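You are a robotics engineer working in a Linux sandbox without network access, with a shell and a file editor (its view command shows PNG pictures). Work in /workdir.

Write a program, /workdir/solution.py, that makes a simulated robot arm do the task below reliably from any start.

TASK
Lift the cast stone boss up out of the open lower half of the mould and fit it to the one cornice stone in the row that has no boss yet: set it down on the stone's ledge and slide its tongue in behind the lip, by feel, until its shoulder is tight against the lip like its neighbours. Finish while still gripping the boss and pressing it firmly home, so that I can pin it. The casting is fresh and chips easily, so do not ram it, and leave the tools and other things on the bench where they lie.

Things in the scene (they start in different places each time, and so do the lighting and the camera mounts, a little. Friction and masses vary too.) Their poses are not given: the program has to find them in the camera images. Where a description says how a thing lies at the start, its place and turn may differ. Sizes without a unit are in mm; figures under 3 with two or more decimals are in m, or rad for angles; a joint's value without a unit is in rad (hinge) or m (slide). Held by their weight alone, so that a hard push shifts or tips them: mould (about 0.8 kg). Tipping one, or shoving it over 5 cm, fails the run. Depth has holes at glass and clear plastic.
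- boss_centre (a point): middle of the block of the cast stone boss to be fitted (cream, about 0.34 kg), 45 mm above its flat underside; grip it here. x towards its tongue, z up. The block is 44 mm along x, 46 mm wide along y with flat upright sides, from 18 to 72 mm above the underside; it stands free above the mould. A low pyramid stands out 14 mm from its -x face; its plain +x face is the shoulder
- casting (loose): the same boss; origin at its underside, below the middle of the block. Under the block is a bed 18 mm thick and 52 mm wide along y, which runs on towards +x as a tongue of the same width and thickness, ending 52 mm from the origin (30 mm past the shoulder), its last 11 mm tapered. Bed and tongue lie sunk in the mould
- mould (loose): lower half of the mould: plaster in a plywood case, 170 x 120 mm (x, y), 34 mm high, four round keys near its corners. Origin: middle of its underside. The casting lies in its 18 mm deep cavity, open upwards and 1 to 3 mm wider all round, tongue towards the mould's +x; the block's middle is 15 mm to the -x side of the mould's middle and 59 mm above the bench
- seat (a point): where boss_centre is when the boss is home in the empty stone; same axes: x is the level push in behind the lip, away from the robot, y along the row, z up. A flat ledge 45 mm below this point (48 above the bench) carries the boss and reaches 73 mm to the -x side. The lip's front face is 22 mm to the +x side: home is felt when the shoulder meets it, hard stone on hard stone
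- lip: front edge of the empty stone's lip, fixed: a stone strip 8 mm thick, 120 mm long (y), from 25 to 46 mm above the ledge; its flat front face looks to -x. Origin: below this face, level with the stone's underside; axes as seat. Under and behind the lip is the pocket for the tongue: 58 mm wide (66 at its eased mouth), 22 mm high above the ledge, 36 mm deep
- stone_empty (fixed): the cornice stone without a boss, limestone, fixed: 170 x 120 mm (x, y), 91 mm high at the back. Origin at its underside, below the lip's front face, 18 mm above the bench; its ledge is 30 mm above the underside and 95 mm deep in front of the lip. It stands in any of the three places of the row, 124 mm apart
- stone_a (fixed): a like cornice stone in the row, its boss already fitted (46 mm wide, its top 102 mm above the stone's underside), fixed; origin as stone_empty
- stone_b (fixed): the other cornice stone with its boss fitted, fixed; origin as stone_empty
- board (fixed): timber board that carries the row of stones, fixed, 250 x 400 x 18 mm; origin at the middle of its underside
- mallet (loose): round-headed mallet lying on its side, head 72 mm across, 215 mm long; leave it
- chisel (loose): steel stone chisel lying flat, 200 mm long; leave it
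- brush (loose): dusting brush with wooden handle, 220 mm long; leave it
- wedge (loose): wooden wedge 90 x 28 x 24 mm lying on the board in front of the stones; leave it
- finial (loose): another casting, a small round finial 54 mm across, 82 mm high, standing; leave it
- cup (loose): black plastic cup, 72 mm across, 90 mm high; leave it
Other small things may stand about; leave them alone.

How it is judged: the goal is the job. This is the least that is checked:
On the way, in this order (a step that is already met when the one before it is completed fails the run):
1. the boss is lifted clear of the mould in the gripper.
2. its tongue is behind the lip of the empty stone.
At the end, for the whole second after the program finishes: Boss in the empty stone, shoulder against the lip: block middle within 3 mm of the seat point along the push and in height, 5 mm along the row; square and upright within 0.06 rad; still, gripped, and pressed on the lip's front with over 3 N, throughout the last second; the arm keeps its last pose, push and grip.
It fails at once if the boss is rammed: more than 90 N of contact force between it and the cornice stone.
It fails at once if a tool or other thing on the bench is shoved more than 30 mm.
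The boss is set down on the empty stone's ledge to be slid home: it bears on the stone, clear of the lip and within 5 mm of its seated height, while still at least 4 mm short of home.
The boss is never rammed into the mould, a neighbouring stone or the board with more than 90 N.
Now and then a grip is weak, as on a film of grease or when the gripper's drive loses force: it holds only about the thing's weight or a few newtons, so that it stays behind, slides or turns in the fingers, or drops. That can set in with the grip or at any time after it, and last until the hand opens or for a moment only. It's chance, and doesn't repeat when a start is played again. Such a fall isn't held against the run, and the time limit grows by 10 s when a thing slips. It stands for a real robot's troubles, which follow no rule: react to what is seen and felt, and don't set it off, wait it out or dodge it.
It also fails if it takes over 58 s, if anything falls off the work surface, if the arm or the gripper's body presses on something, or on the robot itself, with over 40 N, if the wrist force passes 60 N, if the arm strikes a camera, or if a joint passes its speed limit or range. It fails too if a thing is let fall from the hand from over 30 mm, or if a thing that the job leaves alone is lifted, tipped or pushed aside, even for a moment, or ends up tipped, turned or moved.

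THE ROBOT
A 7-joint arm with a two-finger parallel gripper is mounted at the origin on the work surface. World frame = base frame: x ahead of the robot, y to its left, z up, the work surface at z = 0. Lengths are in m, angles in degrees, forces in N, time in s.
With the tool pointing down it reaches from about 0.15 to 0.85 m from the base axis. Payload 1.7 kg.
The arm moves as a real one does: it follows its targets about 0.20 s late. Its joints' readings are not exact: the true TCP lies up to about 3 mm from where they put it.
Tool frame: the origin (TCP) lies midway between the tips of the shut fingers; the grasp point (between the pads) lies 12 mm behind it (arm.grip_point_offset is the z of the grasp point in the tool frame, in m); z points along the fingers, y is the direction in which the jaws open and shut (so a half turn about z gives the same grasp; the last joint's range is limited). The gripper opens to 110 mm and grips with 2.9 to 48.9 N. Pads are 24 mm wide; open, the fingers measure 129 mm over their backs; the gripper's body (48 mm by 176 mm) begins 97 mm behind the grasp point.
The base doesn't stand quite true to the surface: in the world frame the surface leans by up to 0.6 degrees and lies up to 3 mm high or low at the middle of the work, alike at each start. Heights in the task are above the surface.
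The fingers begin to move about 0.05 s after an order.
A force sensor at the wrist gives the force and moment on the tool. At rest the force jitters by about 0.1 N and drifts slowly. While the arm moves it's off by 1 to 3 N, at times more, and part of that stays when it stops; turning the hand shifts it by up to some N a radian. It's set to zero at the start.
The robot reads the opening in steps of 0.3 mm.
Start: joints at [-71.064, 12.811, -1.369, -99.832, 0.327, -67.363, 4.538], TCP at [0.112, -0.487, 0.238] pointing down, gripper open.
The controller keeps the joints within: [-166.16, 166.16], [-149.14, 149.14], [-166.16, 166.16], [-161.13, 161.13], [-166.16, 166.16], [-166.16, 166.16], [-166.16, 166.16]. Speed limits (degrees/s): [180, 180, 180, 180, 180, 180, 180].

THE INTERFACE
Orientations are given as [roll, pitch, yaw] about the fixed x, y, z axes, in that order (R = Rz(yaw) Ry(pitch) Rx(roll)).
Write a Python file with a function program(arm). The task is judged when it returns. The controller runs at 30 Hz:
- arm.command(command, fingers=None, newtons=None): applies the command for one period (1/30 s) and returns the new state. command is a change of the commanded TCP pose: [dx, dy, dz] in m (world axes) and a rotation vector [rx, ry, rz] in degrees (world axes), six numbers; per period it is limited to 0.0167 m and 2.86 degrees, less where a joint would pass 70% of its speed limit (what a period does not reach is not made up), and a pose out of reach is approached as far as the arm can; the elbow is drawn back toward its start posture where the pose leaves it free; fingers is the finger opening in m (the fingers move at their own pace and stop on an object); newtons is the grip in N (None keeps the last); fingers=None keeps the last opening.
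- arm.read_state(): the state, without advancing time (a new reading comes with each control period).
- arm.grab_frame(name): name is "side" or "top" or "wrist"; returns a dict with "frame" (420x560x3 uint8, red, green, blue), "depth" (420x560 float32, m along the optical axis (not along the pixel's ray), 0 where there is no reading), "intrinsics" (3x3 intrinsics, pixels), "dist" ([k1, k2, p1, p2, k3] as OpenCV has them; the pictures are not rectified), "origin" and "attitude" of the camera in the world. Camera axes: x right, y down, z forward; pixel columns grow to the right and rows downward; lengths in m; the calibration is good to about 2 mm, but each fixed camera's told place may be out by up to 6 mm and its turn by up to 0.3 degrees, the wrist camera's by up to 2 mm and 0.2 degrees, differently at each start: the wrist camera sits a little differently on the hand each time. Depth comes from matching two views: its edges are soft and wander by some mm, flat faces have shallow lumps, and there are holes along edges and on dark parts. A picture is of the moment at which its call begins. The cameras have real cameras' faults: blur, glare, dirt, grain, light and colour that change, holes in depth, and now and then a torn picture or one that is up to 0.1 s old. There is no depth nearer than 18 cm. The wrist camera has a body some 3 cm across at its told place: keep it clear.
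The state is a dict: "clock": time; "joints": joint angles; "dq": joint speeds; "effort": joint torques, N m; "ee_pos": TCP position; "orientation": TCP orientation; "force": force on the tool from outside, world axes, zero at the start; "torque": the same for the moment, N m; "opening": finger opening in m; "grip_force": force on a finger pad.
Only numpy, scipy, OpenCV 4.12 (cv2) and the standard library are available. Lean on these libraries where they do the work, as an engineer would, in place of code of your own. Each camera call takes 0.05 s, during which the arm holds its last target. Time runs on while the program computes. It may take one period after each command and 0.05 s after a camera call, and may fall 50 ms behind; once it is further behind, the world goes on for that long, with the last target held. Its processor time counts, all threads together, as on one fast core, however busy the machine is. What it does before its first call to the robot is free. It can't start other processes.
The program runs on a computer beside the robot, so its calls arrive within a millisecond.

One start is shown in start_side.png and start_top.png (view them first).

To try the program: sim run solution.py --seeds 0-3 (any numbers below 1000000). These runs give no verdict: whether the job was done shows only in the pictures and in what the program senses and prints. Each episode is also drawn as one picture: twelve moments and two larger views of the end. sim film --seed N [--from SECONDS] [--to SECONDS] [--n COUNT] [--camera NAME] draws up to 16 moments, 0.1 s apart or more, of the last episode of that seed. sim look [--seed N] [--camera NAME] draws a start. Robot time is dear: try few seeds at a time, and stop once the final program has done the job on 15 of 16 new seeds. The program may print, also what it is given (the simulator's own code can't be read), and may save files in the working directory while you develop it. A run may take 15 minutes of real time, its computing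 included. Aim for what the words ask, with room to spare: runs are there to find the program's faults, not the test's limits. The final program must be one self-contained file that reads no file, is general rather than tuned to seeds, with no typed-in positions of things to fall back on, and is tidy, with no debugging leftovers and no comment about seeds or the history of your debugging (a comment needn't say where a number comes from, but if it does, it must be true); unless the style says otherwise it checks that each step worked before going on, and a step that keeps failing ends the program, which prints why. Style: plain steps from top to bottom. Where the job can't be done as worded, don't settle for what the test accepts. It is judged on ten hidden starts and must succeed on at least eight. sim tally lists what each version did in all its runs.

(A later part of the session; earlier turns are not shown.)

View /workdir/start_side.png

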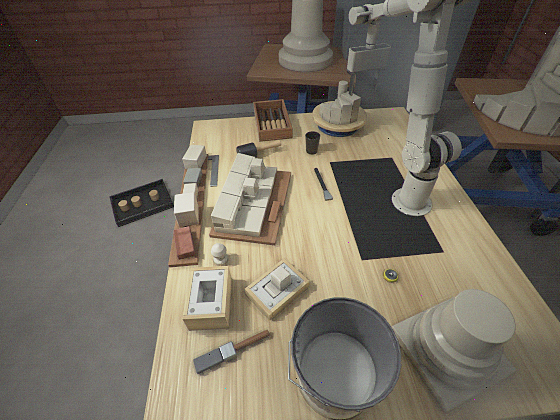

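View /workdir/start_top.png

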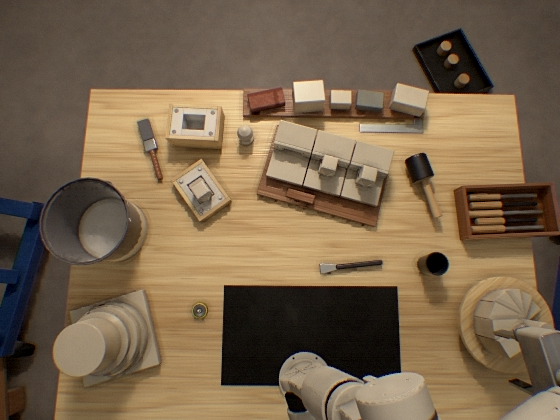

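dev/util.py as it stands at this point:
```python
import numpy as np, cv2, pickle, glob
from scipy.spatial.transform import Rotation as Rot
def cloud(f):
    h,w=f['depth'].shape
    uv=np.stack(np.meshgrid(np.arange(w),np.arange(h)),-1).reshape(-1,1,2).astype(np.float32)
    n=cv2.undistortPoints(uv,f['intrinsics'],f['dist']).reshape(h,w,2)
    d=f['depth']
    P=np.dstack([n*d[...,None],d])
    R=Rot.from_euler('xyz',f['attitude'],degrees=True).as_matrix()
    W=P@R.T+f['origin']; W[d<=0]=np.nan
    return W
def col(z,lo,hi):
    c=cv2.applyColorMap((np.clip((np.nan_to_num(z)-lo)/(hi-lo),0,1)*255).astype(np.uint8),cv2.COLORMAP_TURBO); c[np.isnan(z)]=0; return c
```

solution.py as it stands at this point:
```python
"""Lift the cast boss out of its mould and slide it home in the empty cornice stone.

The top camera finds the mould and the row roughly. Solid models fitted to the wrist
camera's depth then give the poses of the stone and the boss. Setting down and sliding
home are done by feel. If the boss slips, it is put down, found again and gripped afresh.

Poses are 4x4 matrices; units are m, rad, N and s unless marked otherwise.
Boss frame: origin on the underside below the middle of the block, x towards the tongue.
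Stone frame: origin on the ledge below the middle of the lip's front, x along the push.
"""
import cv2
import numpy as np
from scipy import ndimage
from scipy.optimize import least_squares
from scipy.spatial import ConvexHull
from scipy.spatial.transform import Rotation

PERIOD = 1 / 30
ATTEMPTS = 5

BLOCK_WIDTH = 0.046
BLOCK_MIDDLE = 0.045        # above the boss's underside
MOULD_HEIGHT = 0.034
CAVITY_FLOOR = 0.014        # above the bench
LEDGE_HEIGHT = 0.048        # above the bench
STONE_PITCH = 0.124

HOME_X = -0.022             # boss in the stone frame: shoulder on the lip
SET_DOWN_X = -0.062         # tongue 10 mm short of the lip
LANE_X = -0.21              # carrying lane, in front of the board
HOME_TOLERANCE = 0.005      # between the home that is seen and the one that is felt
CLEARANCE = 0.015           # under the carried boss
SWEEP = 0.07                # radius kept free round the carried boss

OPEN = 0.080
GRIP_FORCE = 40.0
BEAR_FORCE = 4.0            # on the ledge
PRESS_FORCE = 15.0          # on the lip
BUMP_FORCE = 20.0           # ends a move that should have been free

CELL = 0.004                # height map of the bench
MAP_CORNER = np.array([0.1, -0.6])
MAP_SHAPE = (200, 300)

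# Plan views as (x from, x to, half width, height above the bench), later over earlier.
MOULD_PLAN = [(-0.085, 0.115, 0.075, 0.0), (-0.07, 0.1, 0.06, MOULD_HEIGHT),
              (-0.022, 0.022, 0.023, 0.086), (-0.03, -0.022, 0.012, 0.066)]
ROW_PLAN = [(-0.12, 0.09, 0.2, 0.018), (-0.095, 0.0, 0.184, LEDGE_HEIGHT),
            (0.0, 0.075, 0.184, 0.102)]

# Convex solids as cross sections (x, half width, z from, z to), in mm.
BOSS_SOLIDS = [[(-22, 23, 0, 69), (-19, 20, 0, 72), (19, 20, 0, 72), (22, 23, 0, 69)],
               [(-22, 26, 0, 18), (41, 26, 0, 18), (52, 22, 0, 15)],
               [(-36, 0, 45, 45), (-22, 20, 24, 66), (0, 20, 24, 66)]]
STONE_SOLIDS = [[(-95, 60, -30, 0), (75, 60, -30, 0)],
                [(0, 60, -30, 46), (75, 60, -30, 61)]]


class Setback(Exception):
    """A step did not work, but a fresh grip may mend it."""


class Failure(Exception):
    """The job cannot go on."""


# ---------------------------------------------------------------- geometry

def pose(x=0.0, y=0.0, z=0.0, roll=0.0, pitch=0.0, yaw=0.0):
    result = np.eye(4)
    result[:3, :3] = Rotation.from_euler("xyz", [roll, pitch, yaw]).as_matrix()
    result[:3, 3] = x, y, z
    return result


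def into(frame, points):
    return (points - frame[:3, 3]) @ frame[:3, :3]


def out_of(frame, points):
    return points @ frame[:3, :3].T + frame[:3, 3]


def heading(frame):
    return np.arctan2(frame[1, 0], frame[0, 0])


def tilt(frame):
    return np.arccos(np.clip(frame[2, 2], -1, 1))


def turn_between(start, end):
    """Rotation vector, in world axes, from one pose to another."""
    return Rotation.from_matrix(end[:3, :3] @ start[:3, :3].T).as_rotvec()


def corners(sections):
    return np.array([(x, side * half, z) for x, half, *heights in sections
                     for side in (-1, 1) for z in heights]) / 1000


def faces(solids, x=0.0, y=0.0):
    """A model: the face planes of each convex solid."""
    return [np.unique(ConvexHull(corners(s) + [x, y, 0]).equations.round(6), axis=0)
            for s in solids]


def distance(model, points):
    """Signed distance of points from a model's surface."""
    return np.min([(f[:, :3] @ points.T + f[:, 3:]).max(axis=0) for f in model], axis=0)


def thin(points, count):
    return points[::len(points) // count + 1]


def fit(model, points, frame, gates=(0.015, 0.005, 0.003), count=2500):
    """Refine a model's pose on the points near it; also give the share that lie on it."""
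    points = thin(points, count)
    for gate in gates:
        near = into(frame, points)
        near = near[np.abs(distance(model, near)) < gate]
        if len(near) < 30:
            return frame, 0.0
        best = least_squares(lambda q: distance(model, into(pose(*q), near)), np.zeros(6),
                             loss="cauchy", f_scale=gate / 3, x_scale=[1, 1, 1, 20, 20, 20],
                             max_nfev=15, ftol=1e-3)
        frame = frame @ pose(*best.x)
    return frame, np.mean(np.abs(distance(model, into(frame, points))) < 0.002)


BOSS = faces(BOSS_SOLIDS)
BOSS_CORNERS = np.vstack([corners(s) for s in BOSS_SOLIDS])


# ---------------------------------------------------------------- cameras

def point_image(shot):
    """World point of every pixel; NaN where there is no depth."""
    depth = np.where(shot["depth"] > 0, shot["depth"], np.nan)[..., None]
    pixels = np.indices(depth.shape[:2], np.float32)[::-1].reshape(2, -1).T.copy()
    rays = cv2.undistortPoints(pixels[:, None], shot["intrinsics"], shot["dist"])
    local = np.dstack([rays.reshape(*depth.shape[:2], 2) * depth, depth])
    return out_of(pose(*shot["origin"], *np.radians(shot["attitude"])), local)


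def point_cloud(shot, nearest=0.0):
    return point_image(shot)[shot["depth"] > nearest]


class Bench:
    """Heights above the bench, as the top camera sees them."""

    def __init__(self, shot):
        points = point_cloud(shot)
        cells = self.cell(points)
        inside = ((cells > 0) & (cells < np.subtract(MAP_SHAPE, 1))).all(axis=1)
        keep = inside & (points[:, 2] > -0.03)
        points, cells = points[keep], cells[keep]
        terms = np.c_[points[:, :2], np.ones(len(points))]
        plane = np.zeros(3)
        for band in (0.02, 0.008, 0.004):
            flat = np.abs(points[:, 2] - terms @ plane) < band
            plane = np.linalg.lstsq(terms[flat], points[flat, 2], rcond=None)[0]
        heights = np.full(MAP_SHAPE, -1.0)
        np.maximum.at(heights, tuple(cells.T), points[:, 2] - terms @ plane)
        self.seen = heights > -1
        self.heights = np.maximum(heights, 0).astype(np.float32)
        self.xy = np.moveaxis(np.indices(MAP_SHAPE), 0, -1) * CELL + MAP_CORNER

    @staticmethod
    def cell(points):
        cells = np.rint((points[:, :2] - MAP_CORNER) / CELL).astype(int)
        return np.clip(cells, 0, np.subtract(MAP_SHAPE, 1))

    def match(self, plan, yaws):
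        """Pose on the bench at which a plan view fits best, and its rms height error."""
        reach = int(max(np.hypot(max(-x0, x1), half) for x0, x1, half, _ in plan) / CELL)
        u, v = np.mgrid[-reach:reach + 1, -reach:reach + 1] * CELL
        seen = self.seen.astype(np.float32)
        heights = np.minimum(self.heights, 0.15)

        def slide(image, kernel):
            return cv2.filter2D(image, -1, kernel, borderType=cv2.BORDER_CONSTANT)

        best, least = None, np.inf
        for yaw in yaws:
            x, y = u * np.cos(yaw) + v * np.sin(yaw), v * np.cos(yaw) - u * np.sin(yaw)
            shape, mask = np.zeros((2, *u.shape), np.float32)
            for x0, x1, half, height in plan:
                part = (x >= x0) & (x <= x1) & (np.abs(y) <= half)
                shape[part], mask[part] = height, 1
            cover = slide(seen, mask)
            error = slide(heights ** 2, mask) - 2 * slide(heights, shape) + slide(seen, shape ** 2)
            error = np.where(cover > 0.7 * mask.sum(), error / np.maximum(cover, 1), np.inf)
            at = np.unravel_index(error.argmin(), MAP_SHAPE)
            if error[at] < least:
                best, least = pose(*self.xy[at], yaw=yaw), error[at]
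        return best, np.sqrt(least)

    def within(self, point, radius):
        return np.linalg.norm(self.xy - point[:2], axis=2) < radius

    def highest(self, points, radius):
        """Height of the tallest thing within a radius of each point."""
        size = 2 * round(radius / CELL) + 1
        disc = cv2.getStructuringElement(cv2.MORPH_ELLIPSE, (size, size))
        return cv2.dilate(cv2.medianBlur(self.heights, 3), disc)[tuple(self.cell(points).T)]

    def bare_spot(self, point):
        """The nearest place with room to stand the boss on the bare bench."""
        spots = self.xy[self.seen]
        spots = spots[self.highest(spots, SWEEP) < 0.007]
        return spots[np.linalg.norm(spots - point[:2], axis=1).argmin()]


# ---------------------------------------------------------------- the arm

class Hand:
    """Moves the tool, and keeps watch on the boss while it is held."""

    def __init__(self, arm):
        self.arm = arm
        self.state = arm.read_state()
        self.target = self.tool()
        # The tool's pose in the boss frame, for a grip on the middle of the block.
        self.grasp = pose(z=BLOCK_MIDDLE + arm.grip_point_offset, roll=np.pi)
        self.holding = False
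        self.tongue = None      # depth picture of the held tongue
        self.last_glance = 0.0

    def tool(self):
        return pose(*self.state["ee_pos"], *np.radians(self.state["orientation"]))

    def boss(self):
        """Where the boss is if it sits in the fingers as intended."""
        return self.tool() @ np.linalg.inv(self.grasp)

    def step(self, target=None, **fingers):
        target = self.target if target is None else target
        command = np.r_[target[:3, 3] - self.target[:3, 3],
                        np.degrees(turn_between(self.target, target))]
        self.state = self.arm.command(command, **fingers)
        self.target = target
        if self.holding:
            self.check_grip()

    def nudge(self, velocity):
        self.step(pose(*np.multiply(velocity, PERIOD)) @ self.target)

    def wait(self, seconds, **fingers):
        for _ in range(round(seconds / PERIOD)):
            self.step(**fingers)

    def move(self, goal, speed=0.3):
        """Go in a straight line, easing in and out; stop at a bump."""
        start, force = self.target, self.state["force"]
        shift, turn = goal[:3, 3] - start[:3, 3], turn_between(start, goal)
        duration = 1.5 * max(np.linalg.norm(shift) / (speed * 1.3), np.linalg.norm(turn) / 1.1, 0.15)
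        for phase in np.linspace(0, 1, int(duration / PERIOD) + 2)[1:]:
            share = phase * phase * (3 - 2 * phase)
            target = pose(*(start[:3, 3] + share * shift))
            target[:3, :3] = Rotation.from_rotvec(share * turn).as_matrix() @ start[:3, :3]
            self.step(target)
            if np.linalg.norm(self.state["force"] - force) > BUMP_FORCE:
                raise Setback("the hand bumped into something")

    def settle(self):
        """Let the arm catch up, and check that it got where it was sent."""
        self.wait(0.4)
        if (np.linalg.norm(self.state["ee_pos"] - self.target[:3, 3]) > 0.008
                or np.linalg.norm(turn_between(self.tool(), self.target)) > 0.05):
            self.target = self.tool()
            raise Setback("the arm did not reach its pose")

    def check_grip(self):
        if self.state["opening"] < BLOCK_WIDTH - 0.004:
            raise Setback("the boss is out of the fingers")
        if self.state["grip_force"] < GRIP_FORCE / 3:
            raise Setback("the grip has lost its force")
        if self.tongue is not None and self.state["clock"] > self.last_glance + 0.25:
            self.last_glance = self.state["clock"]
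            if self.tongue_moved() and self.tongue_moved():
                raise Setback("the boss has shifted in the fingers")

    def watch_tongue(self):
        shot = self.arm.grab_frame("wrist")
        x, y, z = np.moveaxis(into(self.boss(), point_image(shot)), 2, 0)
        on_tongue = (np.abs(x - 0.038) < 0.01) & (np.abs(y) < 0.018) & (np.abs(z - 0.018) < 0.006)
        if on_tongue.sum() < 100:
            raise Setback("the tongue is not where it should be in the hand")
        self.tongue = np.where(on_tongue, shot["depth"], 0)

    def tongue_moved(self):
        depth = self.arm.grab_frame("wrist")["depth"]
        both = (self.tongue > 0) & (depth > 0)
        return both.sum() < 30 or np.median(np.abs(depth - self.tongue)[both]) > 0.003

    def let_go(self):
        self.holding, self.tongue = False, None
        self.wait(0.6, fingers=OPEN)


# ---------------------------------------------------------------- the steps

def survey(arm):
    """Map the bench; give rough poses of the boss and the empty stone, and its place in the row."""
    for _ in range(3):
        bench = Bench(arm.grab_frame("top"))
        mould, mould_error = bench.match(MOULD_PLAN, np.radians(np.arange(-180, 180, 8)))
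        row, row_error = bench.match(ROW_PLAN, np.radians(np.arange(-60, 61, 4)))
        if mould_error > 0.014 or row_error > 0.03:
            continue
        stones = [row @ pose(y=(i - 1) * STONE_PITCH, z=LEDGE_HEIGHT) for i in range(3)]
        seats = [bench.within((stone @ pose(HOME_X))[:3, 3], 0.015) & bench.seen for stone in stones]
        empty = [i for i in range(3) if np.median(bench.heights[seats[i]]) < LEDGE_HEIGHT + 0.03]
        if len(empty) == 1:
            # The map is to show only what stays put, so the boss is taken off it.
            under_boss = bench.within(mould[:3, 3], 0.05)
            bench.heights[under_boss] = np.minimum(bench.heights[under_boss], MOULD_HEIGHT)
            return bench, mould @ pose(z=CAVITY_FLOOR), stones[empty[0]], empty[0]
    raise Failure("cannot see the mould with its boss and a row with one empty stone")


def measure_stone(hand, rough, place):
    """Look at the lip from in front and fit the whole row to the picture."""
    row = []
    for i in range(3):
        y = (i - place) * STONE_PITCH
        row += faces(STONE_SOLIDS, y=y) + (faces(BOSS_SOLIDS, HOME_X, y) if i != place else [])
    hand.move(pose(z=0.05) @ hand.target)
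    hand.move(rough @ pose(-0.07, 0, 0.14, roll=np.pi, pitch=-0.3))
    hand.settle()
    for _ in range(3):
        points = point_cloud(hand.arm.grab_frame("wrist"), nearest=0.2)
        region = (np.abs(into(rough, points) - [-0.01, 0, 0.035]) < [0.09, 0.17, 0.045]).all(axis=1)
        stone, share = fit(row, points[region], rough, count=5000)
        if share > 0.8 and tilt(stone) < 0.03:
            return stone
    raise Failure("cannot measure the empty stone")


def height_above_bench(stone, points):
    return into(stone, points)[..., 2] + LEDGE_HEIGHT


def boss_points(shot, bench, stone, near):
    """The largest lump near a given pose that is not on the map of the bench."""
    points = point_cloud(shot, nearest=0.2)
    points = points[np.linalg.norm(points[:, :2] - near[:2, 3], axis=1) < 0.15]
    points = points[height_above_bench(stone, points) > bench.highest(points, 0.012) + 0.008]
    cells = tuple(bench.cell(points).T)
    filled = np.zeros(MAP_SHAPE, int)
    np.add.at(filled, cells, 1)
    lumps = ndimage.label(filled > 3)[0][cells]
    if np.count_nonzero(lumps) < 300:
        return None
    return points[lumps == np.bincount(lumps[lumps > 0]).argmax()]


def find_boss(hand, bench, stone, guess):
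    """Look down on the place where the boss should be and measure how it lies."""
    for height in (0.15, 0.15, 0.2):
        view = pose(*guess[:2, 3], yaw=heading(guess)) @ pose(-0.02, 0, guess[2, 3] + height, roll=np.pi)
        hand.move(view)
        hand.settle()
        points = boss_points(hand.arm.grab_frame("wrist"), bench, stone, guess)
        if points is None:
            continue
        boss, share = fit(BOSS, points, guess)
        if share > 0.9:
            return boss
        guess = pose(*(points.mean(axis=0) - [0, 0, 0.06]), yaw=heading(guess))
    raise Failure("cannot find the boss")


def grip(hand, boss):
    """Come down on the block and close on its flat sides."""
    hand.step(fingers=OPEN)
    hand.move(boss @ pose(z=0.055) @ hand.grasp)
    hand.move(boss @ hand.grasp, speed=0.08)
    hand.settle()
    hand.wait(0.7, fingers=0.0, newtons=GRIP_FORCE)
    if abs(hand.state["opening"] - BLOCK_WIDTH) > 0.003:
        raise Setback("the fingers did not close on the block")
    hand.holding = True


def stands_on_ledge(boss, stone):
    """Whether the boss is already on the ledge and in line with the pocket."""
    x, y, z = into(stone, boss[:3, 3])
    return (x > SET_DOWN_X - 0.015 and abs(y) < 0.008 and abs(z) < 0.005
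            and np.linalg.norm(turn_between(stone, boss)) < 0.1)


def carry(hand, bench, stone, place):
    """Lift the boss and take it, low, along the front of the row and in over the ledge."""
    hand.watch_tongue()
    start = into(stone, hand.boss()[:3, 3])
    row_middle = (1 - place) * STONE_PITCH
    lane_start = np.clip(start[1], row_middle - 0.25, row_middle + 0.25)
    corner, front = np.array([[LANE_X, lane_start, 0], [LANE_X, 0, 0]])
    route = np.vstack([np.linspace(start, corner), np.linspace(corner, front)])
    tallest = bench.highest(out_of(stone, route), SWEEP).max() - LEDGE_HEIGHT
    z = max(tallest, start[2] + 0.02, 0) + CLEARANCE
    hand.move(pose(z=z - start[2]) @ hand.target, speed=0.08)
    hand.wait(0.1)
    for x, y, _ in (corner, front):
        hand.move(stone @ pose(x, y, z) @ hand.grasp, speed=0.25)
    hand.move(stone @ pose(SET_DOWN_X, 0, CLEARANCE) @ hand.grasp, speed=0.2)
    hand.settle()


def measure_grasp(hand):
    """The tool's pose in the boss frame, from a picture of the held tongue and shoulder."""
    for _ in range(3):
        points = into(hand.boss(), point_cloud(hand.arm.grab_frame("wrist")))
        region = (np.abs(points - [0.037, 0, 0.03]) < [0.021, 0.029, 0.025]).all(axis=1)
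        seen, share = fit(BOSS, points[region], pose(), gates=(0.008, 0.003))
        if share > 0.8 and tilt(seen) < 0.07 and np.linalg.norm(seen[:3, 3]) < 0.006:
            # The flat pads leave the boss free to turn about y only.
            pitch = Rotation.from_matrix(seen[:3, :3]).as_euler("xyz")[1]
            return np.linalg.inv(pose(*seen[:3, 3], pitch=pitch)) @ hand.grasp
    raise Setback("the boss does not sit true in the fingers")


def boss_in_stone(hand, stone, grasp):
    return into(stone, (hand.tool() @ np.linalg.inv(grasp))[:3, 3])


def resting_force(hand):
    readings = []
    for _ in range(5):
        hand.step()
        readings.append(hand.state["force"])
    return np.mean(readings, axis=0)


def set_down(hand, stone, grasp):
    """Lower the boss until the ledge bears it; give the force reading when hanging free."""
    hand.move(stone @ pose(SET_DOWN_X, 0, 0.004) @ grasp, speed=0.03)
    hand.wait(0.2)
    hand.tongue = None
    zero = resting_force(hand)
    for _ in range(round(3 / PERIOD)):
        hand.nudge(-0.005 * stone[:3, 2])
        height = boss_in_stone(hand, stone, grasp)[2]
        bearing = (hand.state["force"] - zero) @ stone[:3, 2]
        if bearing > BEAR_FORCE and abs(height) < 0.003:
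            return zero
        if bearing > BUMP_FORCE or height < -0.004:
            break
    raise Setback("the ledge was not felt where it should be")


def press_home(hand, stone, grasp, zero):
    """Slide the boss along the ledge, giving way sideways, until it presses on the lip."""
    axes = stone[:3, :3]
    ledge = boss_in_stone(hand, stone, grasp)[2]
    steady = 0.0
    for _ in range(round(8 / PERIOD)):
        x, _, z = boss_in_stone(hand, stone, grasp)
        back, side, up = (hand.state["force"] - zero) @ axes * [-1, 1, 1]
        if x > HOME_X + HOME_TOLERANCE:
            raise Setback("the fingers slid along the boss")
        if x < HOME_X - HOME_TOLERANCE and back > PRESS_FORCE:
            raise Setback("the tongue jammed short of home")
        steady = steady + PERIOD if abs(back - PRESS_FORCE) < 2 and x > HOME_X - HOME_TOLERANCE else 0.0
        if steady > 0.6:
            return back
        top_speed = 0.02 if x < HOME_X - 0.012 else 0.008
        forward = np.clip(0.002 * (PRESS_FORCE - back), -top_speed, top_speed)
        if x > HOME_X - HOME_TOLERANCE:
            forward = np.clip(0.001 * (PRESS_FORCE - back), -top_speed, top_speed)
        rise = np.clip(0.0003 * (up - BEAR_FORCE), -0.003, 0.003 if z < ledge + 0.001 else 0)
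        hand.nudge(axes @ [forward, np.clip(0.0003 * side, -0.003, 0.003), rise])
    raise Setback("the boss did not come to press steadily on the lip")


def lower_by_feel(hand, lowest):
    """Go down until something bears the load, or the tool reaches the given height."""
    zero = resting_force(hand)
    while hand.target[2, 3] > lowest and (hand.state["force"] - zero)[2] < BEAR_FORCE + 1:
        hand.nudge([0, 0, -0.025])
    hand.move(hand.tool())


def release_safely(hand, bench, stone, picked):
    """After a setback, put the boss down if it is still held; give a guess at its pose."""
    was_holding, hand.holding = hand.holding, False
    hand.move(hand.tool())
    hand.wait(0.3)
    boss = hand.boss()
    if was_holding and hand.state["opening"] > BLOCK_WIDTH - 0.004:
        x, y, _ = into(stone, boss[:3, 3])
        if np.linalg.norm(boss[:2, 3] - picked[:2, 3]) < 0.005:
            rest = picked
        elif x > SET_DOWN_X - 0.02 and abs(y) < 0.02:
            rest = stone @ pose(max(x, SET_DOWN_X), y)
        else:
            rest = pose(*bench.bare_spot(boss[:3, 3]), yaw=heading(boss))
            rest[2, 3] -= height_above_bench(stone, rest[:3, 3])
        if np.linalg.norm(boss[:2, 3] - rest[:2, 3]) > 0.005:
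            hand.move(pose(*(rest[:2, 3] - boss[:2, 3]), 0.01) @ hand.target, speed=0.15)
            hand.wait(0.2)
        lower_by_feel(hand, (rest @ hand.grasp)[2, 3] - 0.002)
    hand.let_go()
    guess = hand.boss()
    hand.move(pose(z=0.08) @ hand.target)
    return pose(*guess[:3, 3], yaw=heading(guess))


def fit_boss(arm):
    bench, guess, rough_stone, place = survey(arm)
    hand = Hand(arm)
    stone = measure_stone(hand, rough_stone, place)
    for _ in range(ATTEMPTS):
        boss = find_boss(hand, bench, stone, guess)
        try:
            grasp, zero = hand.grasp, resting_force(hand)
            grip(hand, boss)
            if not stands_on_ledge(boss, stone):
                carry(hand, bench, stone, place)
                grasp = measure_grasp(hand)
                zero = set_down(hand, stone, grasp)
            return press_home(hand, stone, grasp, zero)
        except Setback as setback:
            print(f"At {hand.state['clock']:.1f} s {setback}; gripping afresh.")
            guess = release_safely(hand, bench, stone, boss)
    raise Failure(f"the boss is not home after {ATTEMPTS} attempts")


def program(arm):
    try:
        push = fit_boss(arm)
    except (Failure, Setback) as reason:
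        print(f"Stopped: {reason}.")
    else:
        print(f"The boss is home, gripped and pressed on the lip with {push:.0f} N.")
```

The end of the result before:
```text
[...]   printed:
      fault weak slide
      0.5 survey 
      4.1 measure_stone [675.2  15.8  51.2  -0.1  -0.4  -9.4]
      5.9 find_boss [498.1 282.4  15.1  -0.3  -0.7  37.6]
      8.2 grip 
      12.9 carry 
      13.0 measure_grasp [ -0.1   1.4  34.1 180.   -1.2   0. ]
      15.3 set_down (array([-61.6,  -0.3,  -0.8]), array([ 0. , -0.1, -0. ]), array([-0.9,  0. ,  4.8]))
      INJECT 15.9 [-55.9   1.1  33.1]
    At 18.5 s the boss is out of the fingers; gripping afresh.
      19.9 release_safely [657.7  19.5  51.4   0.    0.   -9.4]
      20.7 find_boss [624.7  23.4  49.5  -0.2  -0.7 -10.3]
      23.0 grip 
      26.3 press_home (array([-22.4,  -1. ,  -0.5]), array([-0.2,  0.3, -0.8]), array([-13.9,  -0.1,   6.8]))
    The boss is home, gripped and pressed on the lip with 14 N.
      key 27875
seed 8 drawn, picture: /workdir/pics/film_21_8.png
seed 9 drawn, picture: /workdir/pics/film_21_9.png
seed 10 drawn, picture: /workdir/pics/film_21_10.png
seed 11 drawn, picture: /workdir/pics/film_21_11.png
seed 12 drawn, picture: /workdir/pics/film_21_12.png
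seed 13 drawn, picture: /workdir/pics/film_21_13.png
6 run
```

```bash
cd /workdir; cat > dev/v5.py <<'E'
from util import *
import sys
rows=[]
for k in sys.argv[1:]:
    d=pickle.load(open(f'data/run_{k}.pkl','rb'))
    fr=[f for p,s,f in d['fr'] if p=='find_boss'][1:]
    im=[f['frame'][...,::-1] for f in fr][:3]; im+=[im[0]*0]*(3-len(im))
    rows.append(np.hstack(im))
cv2.imwrite('pics/m.png',np.vstack(rows))
E
python3 dev/v5.py 25109 26597 26318 27875
```

View /workdir/pics/m.png

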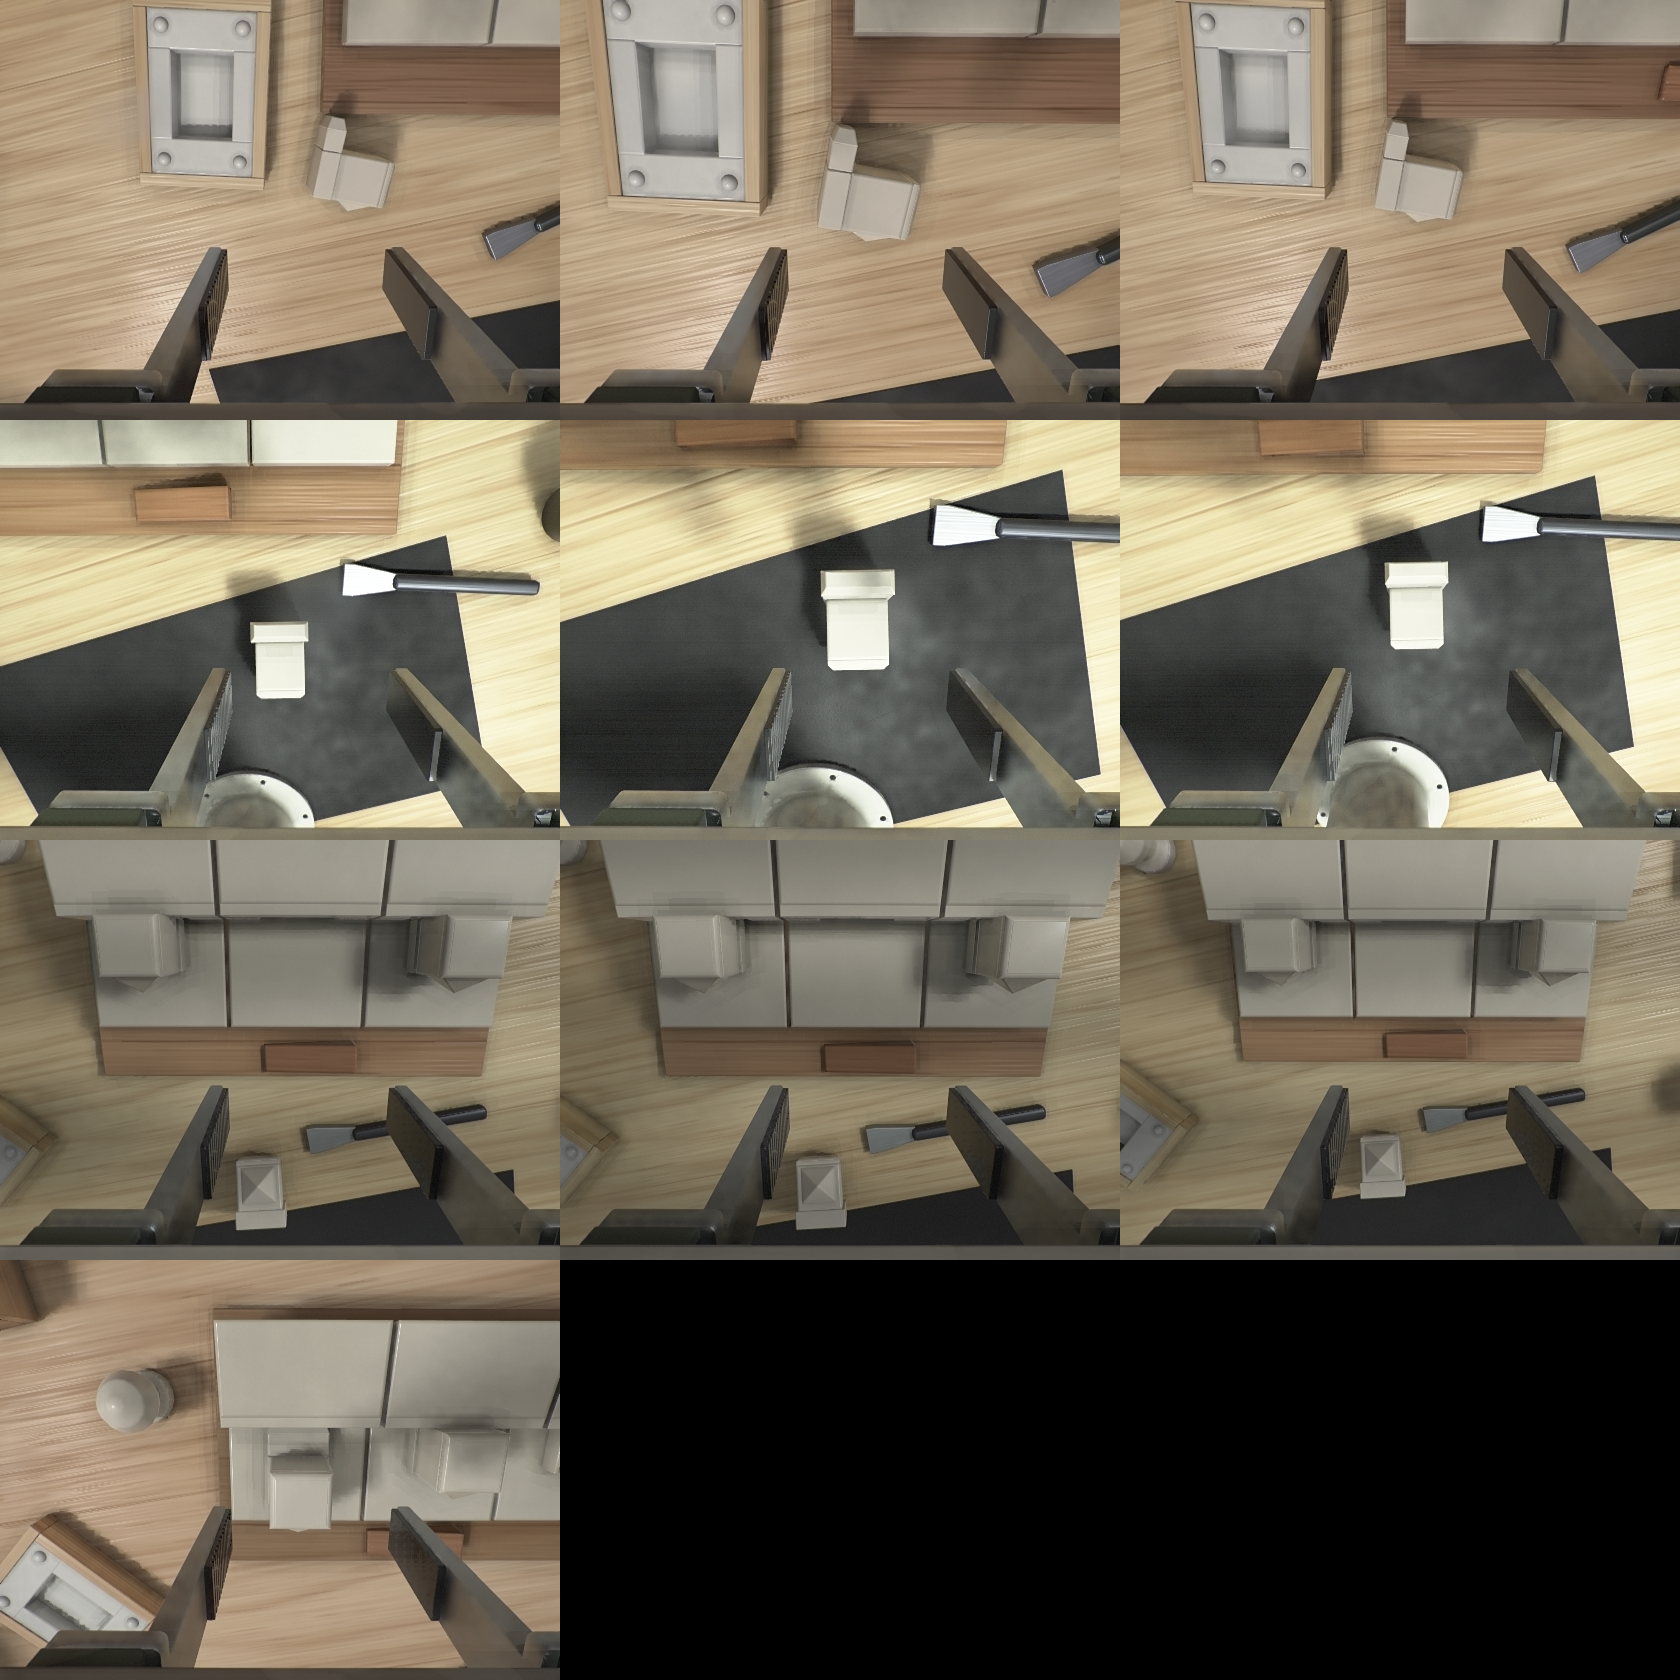

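```bash
cd /workdir; sim film --seed 11 --from 10.5 --to 11.6 --n 12 --camera wrist
```

```text
picture: /workdir/pics/part_0_11.png
```

View /workdir/pics/part_0_11.png

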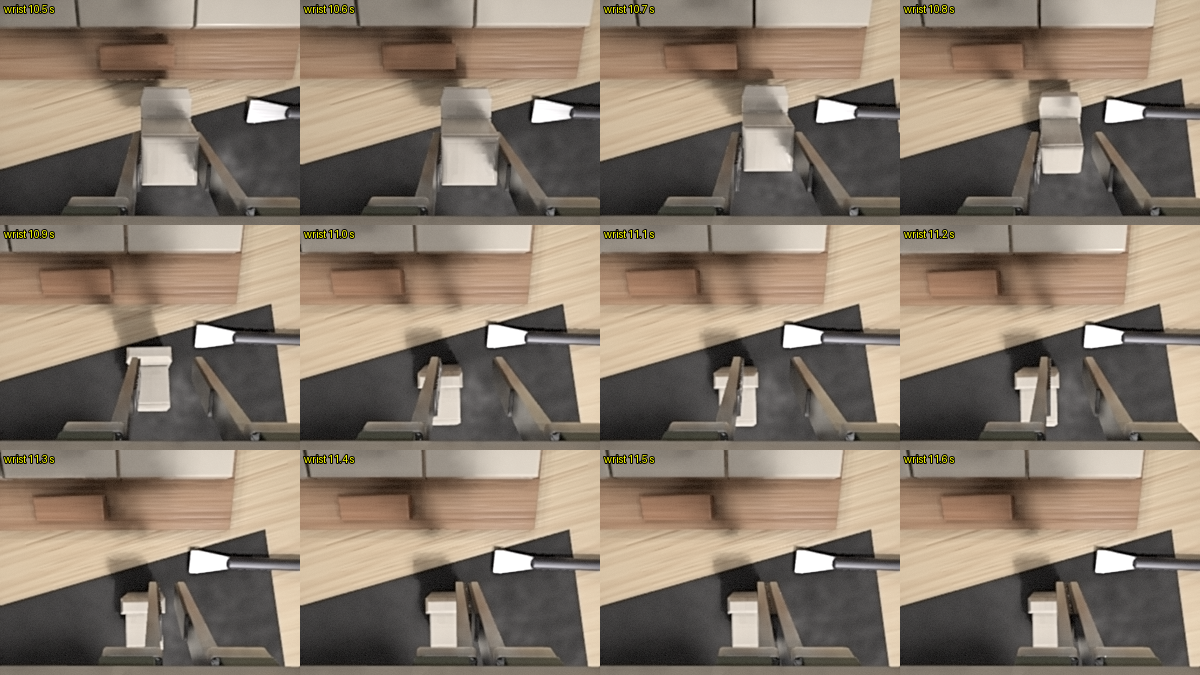

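```bash
cd /workdir; cat > dev/edit1.py <<'E'
import re
s=open('solution.py').read()
def rep(a,b):
    global s
    assert s.count(a)==1,a
    s=s.replace(a,b)
def between(a,b,new):
    global s
    i=s.index(a); j=s.index(b,i); s=s[:i]+new+s[j:]
rep('import cv2\n','from functools import lru_cache\nfrom itertools import product\n\nimport cv2\n')
rep('ATTEMPTS = 5','ATTEMPTS = 6')
rep('BLOCK_MIDDLE = 0.045 ','BLOCK_LENGTH = 0.058        # from the tip of the pyramid to the shoulder\nBLOCK_MIDDLE = 0.045 ')
rep('LANE_X = -0.21 ','LANE_X = -0.23 ')
rep('''                [(0, 60, -30, 46), (75, 60, -30, 61)]]
''','''                [(0, 60, -30, 46), (75, 60, -30, 61)]]

# Roll and pitch of the boss at rest: upright, on either side, back, nose, pyramid, top.
RESTING = np.radians([(0, 0), (90, 0), (-90, 0), (0, -73), (0, 117), (0, -120), (180, 0)])

# Points in the tool frame that stand for the gripper's body, the wrist and the camera.
HAND_POINTS = np.array([(0, -0.07, -0.12), (0, 0, -0.12), (0, 0.07, -0.12), (0, 0, -0.18),
                        (0, 0, -0.26), (0.08, -0.015, -0.18)])
''')
rep('''def tilt(frame):''','''def azimuth(frame):
    return np.arctan2(frame[1, 3], frame[0, 3])


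def bearing(frame):
    """Heading, counted from the direction that points away from the robot."""
    return (heading(frame) - azimuth(frame) + np.pi) % (2 * np.pi) - np.pi


def pointing_down(x, y, z, turn):
    """A tool pose that points straight down, with the given bearing."""
    return pose(x, y, z, roll=np.pi, yaw=np.arctan2(y, x) + turn)


def tilt(frame):''')
between('    def highest(self','# ------------------------------------------------------------'+'---- the arm','''    @lru_cache
    def grown(self, radius):
        size = 2 * round(radius / CELL) + 1
        disc = cv2.getStructuringElement(cv2.MORPH_ELLIPSE, (size, size))
        return cv2.dilate(cv2.medianBlur(self.heights, 3), disc)

    def highest(self, points, radius):
        """Height of the tallest thing within a radius of each point."""
        return self.grown(radius)[tuple(self.cell(points).T)]

    def bare_spots(self, point):
        """Places within easy reach with room for the boss on the bare bench, nearest first."""
        spots = self.xy[::4, ::4][self.seen[::4, ::4]]
        reach = np.linalg.norm(spots, axis=1)
        spots = spots[(self.highest(spots, SWEEP) < 0.007) & (reach > 0.3) & (reach < 0.65)]
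        if len(spots) == 0:
            raise Failure("there is no room to put the boss down")
        return spots[np.linalg.norm(spots - point[:2], axis=1).argsort()]


''')
rep("        self.holding = False\n        self.tongue = None  ","        self.held_width = None  # between the pads, while the boss is held\n        self.tongue = None  ")
rep("        if self.holding:\n","        if self.held_width:\n")
rep('speed=0.3):','speed=0.4):')
rep('/ (speed * 1.3)','/ speed')
rep('self.target, self.state["force"]\n','self.target, np.linalg.norm(self.state["force"])\n')
rep('np.linalg.norm(self.state["force"] - force) > BUMP_FORCE','np.linalg.norm(self.state["force"]) > force + BUMP_FORCE')
rep('''    def check_grip(self):
        if self.state["opening"] < BLOCK_WIDTH - 0.004:''','''    def check_grip(self):
        if self.state["opening"] < self.held_width - 0.004:''')
rep("self.holding, self.tongue = False, None","self.held_width = self.tongue = None")
between('def boss_points(','def stands_on_ledge','''def new_lumps(shot, bench, stone, near):
    """Point clouds of boss-sized things that are not on the map of the bench, nearest first."""
    points = point_cloud(shot, nearest=0.2)
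    points = points[np.linalg.norm(points[:, :2] - near[:2], axis=1) < 0.3]
    points = points[height_above_bench(stone, points) > bench.highest(points, 0.012) + 0.008]
    cells = tuple(bench.cell(points).T)
    filled = np.zeros(MAP_SHAPE, int)
    np.add.at(filled, cells, 1)
    labels = ndimage.label(filled > 2)[0]
    areas = np.bincount(labels.ravel()) * CELL ** 2
    lumps = [points[labels[cells] == i] for i in np.flatnonzero((areas > 0.0012) & (areas < 0.009))]
    return sorted(lumps, key=lambda lump: np.linalg.norm(lump[:, :2].mean(axis=0) - near[:2]))


def fit_any_way_up(points):
    """Try the boss in each way it can rest, at all headings, and refine the best fits."""
    trials = []
    for (roll, pitch), yaw in product(RESTING, np.radians(np.arange(0, 360, 45))):
        start = pose(roll=roll, pitch=pitch, yaw=yaw)
        turned = out_of(start, BOSS_CORNERS)
        start[:2, 3] = points[:, :2].mean(axis=0) - turned[:, :2].mean(axis=0)
        start[2, 3] = np.percentile(points[:, 2], 99) - turned[:, 2].max()
        trials.append(fit(BOSS, points, start, gates=(0.025, 0.008), count=250))
    trials.sort(key=lambda trial: -trial[1])
    return max((fit(BOSS, points, start) for start, _ in trials[:4]), key=lambda trial: trial[1])


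def find_boss(hand, bench, stone, guess):
    """Look down on the place where the boss should be and measure how it lies."""
    spot = guess[:3, 3]
    for height in (0.15, 0.2, 0.25, 0.15):
        turn = np.clip(bearing(guess), -0.8, 0.8)
        hand.move(pointing_down(*spot + [0, 0, height], turn) @ pose(-0.02))
        hand.settle()
        for lump in new_lumps(hand.arm.grab_frame("wrist"), bench, stone, spot)[:2]:
            boss, share = fit(BOSS, lump, guess)
            if share < 0.9:
                boss, share = fit_any_way_up(lump)
            if share < 0.85 or height_above_bench(stone, out_of(boss, BOSS_CORNERS)).min() < -0.006:
                continue
            if np.linalg.norm(boss[:2, 3] - spot[:2]) > 0.06:
                # Seen off to one side: look again from right above it.
                guess, spot = boss, boss[:3, 3]
                break
            if tilt(boss) < 0.03:
                boss[:3, :3] = (stone @ pose(yaw=heading(boss) - heading(stone)))[:3, :3]
            return boss
    raise Failure("cannot find the boss")


def grip(hand, tool, width):
    """Come down on the block and close the fingers on it."""
    hand.step(fingers=OPEN)
    hand.move(pose(z=0.06) @ tool)
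    hand.move(tool, speed=0.1)
    hand.settle()
    hand.wait(0.7, fingers=0.0, newtons=GRIP_FORCE)
    if abs(hand.state["opening"] - width) > 0.004:
        raise Setback("the fingers did not close on the block")
    hand.held_width = hand.state["opening"]


''')
rep('''def carry(hand''','''def square_on_ledge(hand, stone):
    x, _, z = into(stone, hand.boss()[:3, 3])
    hand.move(stone @ pose(x, 0, z) @ hand.grasp, speed=0.02)


def carry(hand''')
rep("@ hand.target, speed=0.08)","@ hand.target, speed=0.1)")
rep("speed=0.25)","speed=0.3)")
rep("hand.grasp, speed=0.2)","hand.grasp, speed=0.25)")
rep("grasp, speed=0.03)","grasp, speed=0.04)")
rep('''        bearing = (hand.state["force"] - zero) @ stone[:3, 2]
        if bearing > BEAR_FORCE and''','''        support = (hand.state["force"] - zero) @ stone[:3, 2]
        if support > BEAR_FORCE and''')
rep("if bearing > BUMP_FORCE","if support > BUMP_FORCE")
between('def release_safely','def program','''def release_safely(hand, bench, stone, picked):
    """After a setback, put the boss down if it is still held; give a guess at its pose."""
    width, hand.held_width = hand.held_width, None
    hand.move(hand.tool())
    hand.wait(0.3)
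    boss = hand.boss()
    if width and hand.state["opening"] > width - 0.004:
        x, y, _ = into(stone, boss[:3, 3])
        if np.linalg.norm(boss[:2, 3] - picked[:2, 3]) < 0.005:
            rest = picked
        elif x > SET_DOWN_X - 0.02 and abs(y) < 0.02:
            rest = stone @ pose(max(x, SET_DOWN_X), y)
        else:
            rest = pose(*bench.bare_spots(boss[:3, 3])[0])
            rest[2, 3] -= height_above_bench(stone, rest[:3, 3])
        if np.linalg.norm(boss[:2, 3] - rest[:2, 3]) > 0.005:
            hand.move(pose(z=0.02) @ hand.target, speed=0.1)
            hand.move(pose(*(rest[:2, 3] - boss[:2, 3])) @ hand.target, speed=0.2)
            hand.wait(0.2)
        lower_by_feel(hand, (rest @ hand.grasp)[2, 3] - 0.002)
    hand.let_go()
    guess = pose(*hand.boss()[:3, 3], yaw=heading(hand.boss()))
    hand.move(pose(z=0.08) @ hand.target)
    return guess


def hand_is_clear(bench, stone, tool):
    points = out_of(tool, HAND_POINTS)
    return (height_above_bench(stone, points) > bench.highest(points, 0.04) + 0.035).all()


def plan_stand_up(hand, bench, stone, boss):
    """Tool poses to take a fallen boss and to put it down, and the width to be gripped.

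    The hand leans one way to take the boss and the other way to leave it upright. It leans
    only sideways as seen from the robot; a boss that lies wrongly for that is just turned
    about the vertical, ready for another go.
    """
    on_side = abs(boss[2, 1]) > 0.7
    width = BLOCK_LENGTH if on_side else BLOCK_WIDTH
    middle = out_of(boss, np.array([-0.007 if on_side else 0, 0, BLOCK_MIDDLE]))
    to_tips = pose(z=-hand.arm.grip_point_offset)
    for lean, flip in product((0.5, 0), (1, -1)):
        jaws = flip * boss[:3, 0 if on_side else 1]
        ahead = np.cross(jaws, [0, 0, -1])
        ahead /= np.linalg.norm(ahead)
        upright = pose(*middle)
        upright[:3, :3] = np.c_[ahead, jaws, np.cross(ahead, jaws)]
        fall = np.arctan2(*(-boss[:3, 2] @ upright[:3, [0, 2]]))
        if abs(fall) > 2.3:
            raise Failure("the boss lies upside down")
        take = upright @ pose(pitch=lean * fall) @ to_tips
        turn = abs(bearing(upright))
        if turn > 2.2 or (lean and turn < 0.8) or not hand_is_clear(bench, stone, take):
            continue
        held = np.linalg.inv(take) @ boss
        for spot, side in product(bench.bare_spots(middle), (-1, 1)):
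            level = pointing_down(*spot, 0, side * np.pi / 2) @ pose(pitch=-lean * fall)
            put = level @ to_tips
            sink = pose(z=-height_above_bench(stone, out_of(put @ held, BOSS_CORNERS)).min())
            next_take = level @ pose(pitch=fall / 2) @ to_tips
            if (abs(bearing(put @ held)) < 2 and hand_is_clear(bench, stone, sink @ put)
                    and hand_is_clear(bench, stone, sink @ next_take)):
                return take, sink @ put, width
    raise Failure("the boss lies where the hand cannot stand it up")


def stand_up(hand, bench, stone, boss):
    """Set a fallen boss upright on the bare bench; give the pose it is left in."""
    take, put, width = plan_stand_up(hand, bench, stone, boss)
    grip(hand, take, width)
    route = np.linspace(take[:3, 3], put[:3, 3])
    z = bench.highest(route, SWEEP).max() + SWEEP + CLEARANCE
    hand.move(pose(z=z - take[2, 3]) @ take, speed=0.15)
    hand.move(pointing_down(*route[:, :2].mean(axis=0), z, (bearing(take) + bearing(put)) / 2))
    hand.move(pose(z=z - put[2, 3]) @ put)
    hand.move(pose(z=0.01) @ put, speed=0.15)
    hand.settle()
    lower_by_feel(hand, put[2, 3] - 0.005)
    hand.let_go()
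    hand.move(pose(z=0.1) @ hand.target)
    return put @ np.linalg.inv(take) @ boss


def fit_boss(arm):
    bench, guess, rough_stone, place = survey(arm)
    hand = Hand(arm)
    stone = measure_stone(hand, rough_stone, place)
    for _ in range(ATTEMPTS):
        boss = guess
        try:
            boss = find_boss(hand, bench, stone, guess)
            if tilt(boss) > 0.6 or abs(bearing(boss)) > 2.2:
                print(f"At {hand.state['clock']:.1f} s the boss lies wrongly; setting it right.")
                guess = stand_up(hand, bench, stone, boss)
                continue
            grasp, zero = hand.grasp, resting_force(hand)
            grip(hand, boss @ grasp, BLOCK_WIDTH)
            if stands_on_ledge(boss, stone):
                square_on_ledge(hand, stone)
            else:
                carry(hand, bench, stone, place)
                grasp = measure_grasp(hand)
                zero = set_down(hand, stone, grasp)
            return press_home(hand, stone, grasp, zero)
        except Setback as setback:
            print(f"At {hand.state['clock']:.1f} s {setback}; gripping afresh.")
            guess = release_safely(hand, bench, stone, boss)
    raise Failure(f"the boss is not home after {ATTEMPTS} attempts")


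''')
open('solution.py','w').write(s)
E
python3 dev/edit1.py; cat > dev/off.py <<'E'
import sys,pickle,time; sys.path.insert(0,'.')
from solution import *
np.set_printoptions(suppress=True,linewidth=200,precision=1)
def show(T): return np.r_[T[:3,3]*1000,Rotation.from_matrix(T[:3,:3]).as_euler('xyz',degrees=True)]
class H: 
    class arm: grip_point_offset=-.0115
for k in sys.argv[1:]:
    d=pickle.load(open(f'data/run_{k}.pkl','rb')); S=d['stone']
    b=Bench(d['fr'][0][2]); b.heights=d['bench']
    for p,s,f in [x for x in d['fr'] if x[0]=='find_boss']:
        for l in new_lumps(f,b,S,s['ee_pos']):
            t=time.process_time(); B,sh=fit_any_way_up(l); print(k,len(l),show(B),round(sh,3),round(height_above_bench(S,out_of(B,BOSS_CORNERS)).min(),4),round(time.process_time()-t,2))
            if tilt(B)>.6:
                t=time.process_time()
                try: a,c,w=plan_stand_up(H,b,S,B); print('     ',show(a),show(c),w,show(c@np.linalg.inv(a)@B),round(time.process_time()-t,2))
                except Failure as e: print(e)
E
OMP_NUM_THREADS=1 python3 dev/off.py 25109 26597 26318 27875
```

```text
25109 4396 [575.9 174.1  12.8   0.2  -0.9 -15.8] 0.995 0.013 2.38
25109 4846 [500.6  83.4  25.4  93.3  -0.5 -23.6] 0.983 -0.0006 2.89
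      [479.6  52.7  14.8 179.3 -46.7  66.9] [469.   47.7  36.2 180.   46.7  96.8] 0.058 [475.   56.8  -0.9  -0.   -0.    6.8] 0.02
25109 7015 [500.   84.1  25.5  93.5  -0.2 -23.2] 0.991 -0.0005 2.3
      [479.2  53.2  14.8 179.7 -46.8  67. ] [469.   47.7  36.2 180.   46.8  96.8] 0.058 [475.   56.8  -0.9  -0.   -0.    6.8] 0.0
25109 5225 [499.8  84.   25.5  93.6  -0.3 -22.8] 0.99 -0.0005 2.92
      [479.3  53.   14.8 179.6 -46.8  67.5] [469.   47.7  36.2 180.   46.8  96.8] 0.058 [475.   56.8  -0.9  -0.   -0.    6.8] 0.0
26597 4429 [434.2 236.8  12.8   0.1  -0.7  -1. ] 0.991 0.0149 2.14
26597 3507 [ 242.7 -112.    18.8   -1.9  -72.8  -13.4] 0.973 -0.0002 1.92
the boss lies where the hand cannot stand it up
26597 5863 [ 243.2 -111.5   18.8   -0.9  -72.7  -14.3] 0.983 -0.0001 2.4
the boss lies where the hand cannot stand it up
26597 4354 [ 242.9 -111.7   18.8   -0.7  -72.6  -14.6] 0.982 -0.0 2.58
the boss lies where the hand cannot stand it up
26318 4461 [455.6 312.8  14.5  -0.2  -0.5  36.7] 0.987 0.0126 1.78
26318 3261 [309.1   1.3  52.8 179.3  60.3 172.2] 0.969 -0.0016 2.44
      [ 347.9   -3.4   19.  -179.6    0.    -7.2] [ 340.    24.    20.5 -180.     0.    94. ] 0.046 [342.8 -15.   54.3 180.   60.3 -86. ] 0.01
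26318 3215 [ 309.2    2.2   52.8 -179.2   60.3  172.5] 0.958 -0.0017 2.26
      [347.8  -3.6  19.  179.6   0.   -8.2] [ 340.    24.    20.5 -180.     0.    94. ] 0.046 [ 342.8  -15.    54.3 -180.    60.3  -86. ] 0.01
26318 2497 [308.9   1.4  52.6 179.9  60.7 172.7] 0.965 -0.0013 2.15
      [ 347.9   -3.5   19.1 -179.9    0.    -7.2] [ 340.    24.    20.5 -180.     0.    94. ] 0.046 [ 342.8  -15.1   54.  -180.    60.7  -86. ] 0.01
27875 4423 [498.1 282.3  15.1  -0.3  -0.7  37.6] 0.991 0.0139 2.52
27875 5522 [624.6  23.3  49.5  -0.3  -0.7 -10.2] 0.988 0.0465 2.17
27875 2612 [777.9 -57.4 -14.3 -73.1 -13.9 124.4] 0.323 -0.048 3.0
the boss lies where the hand cannot stand it up
```

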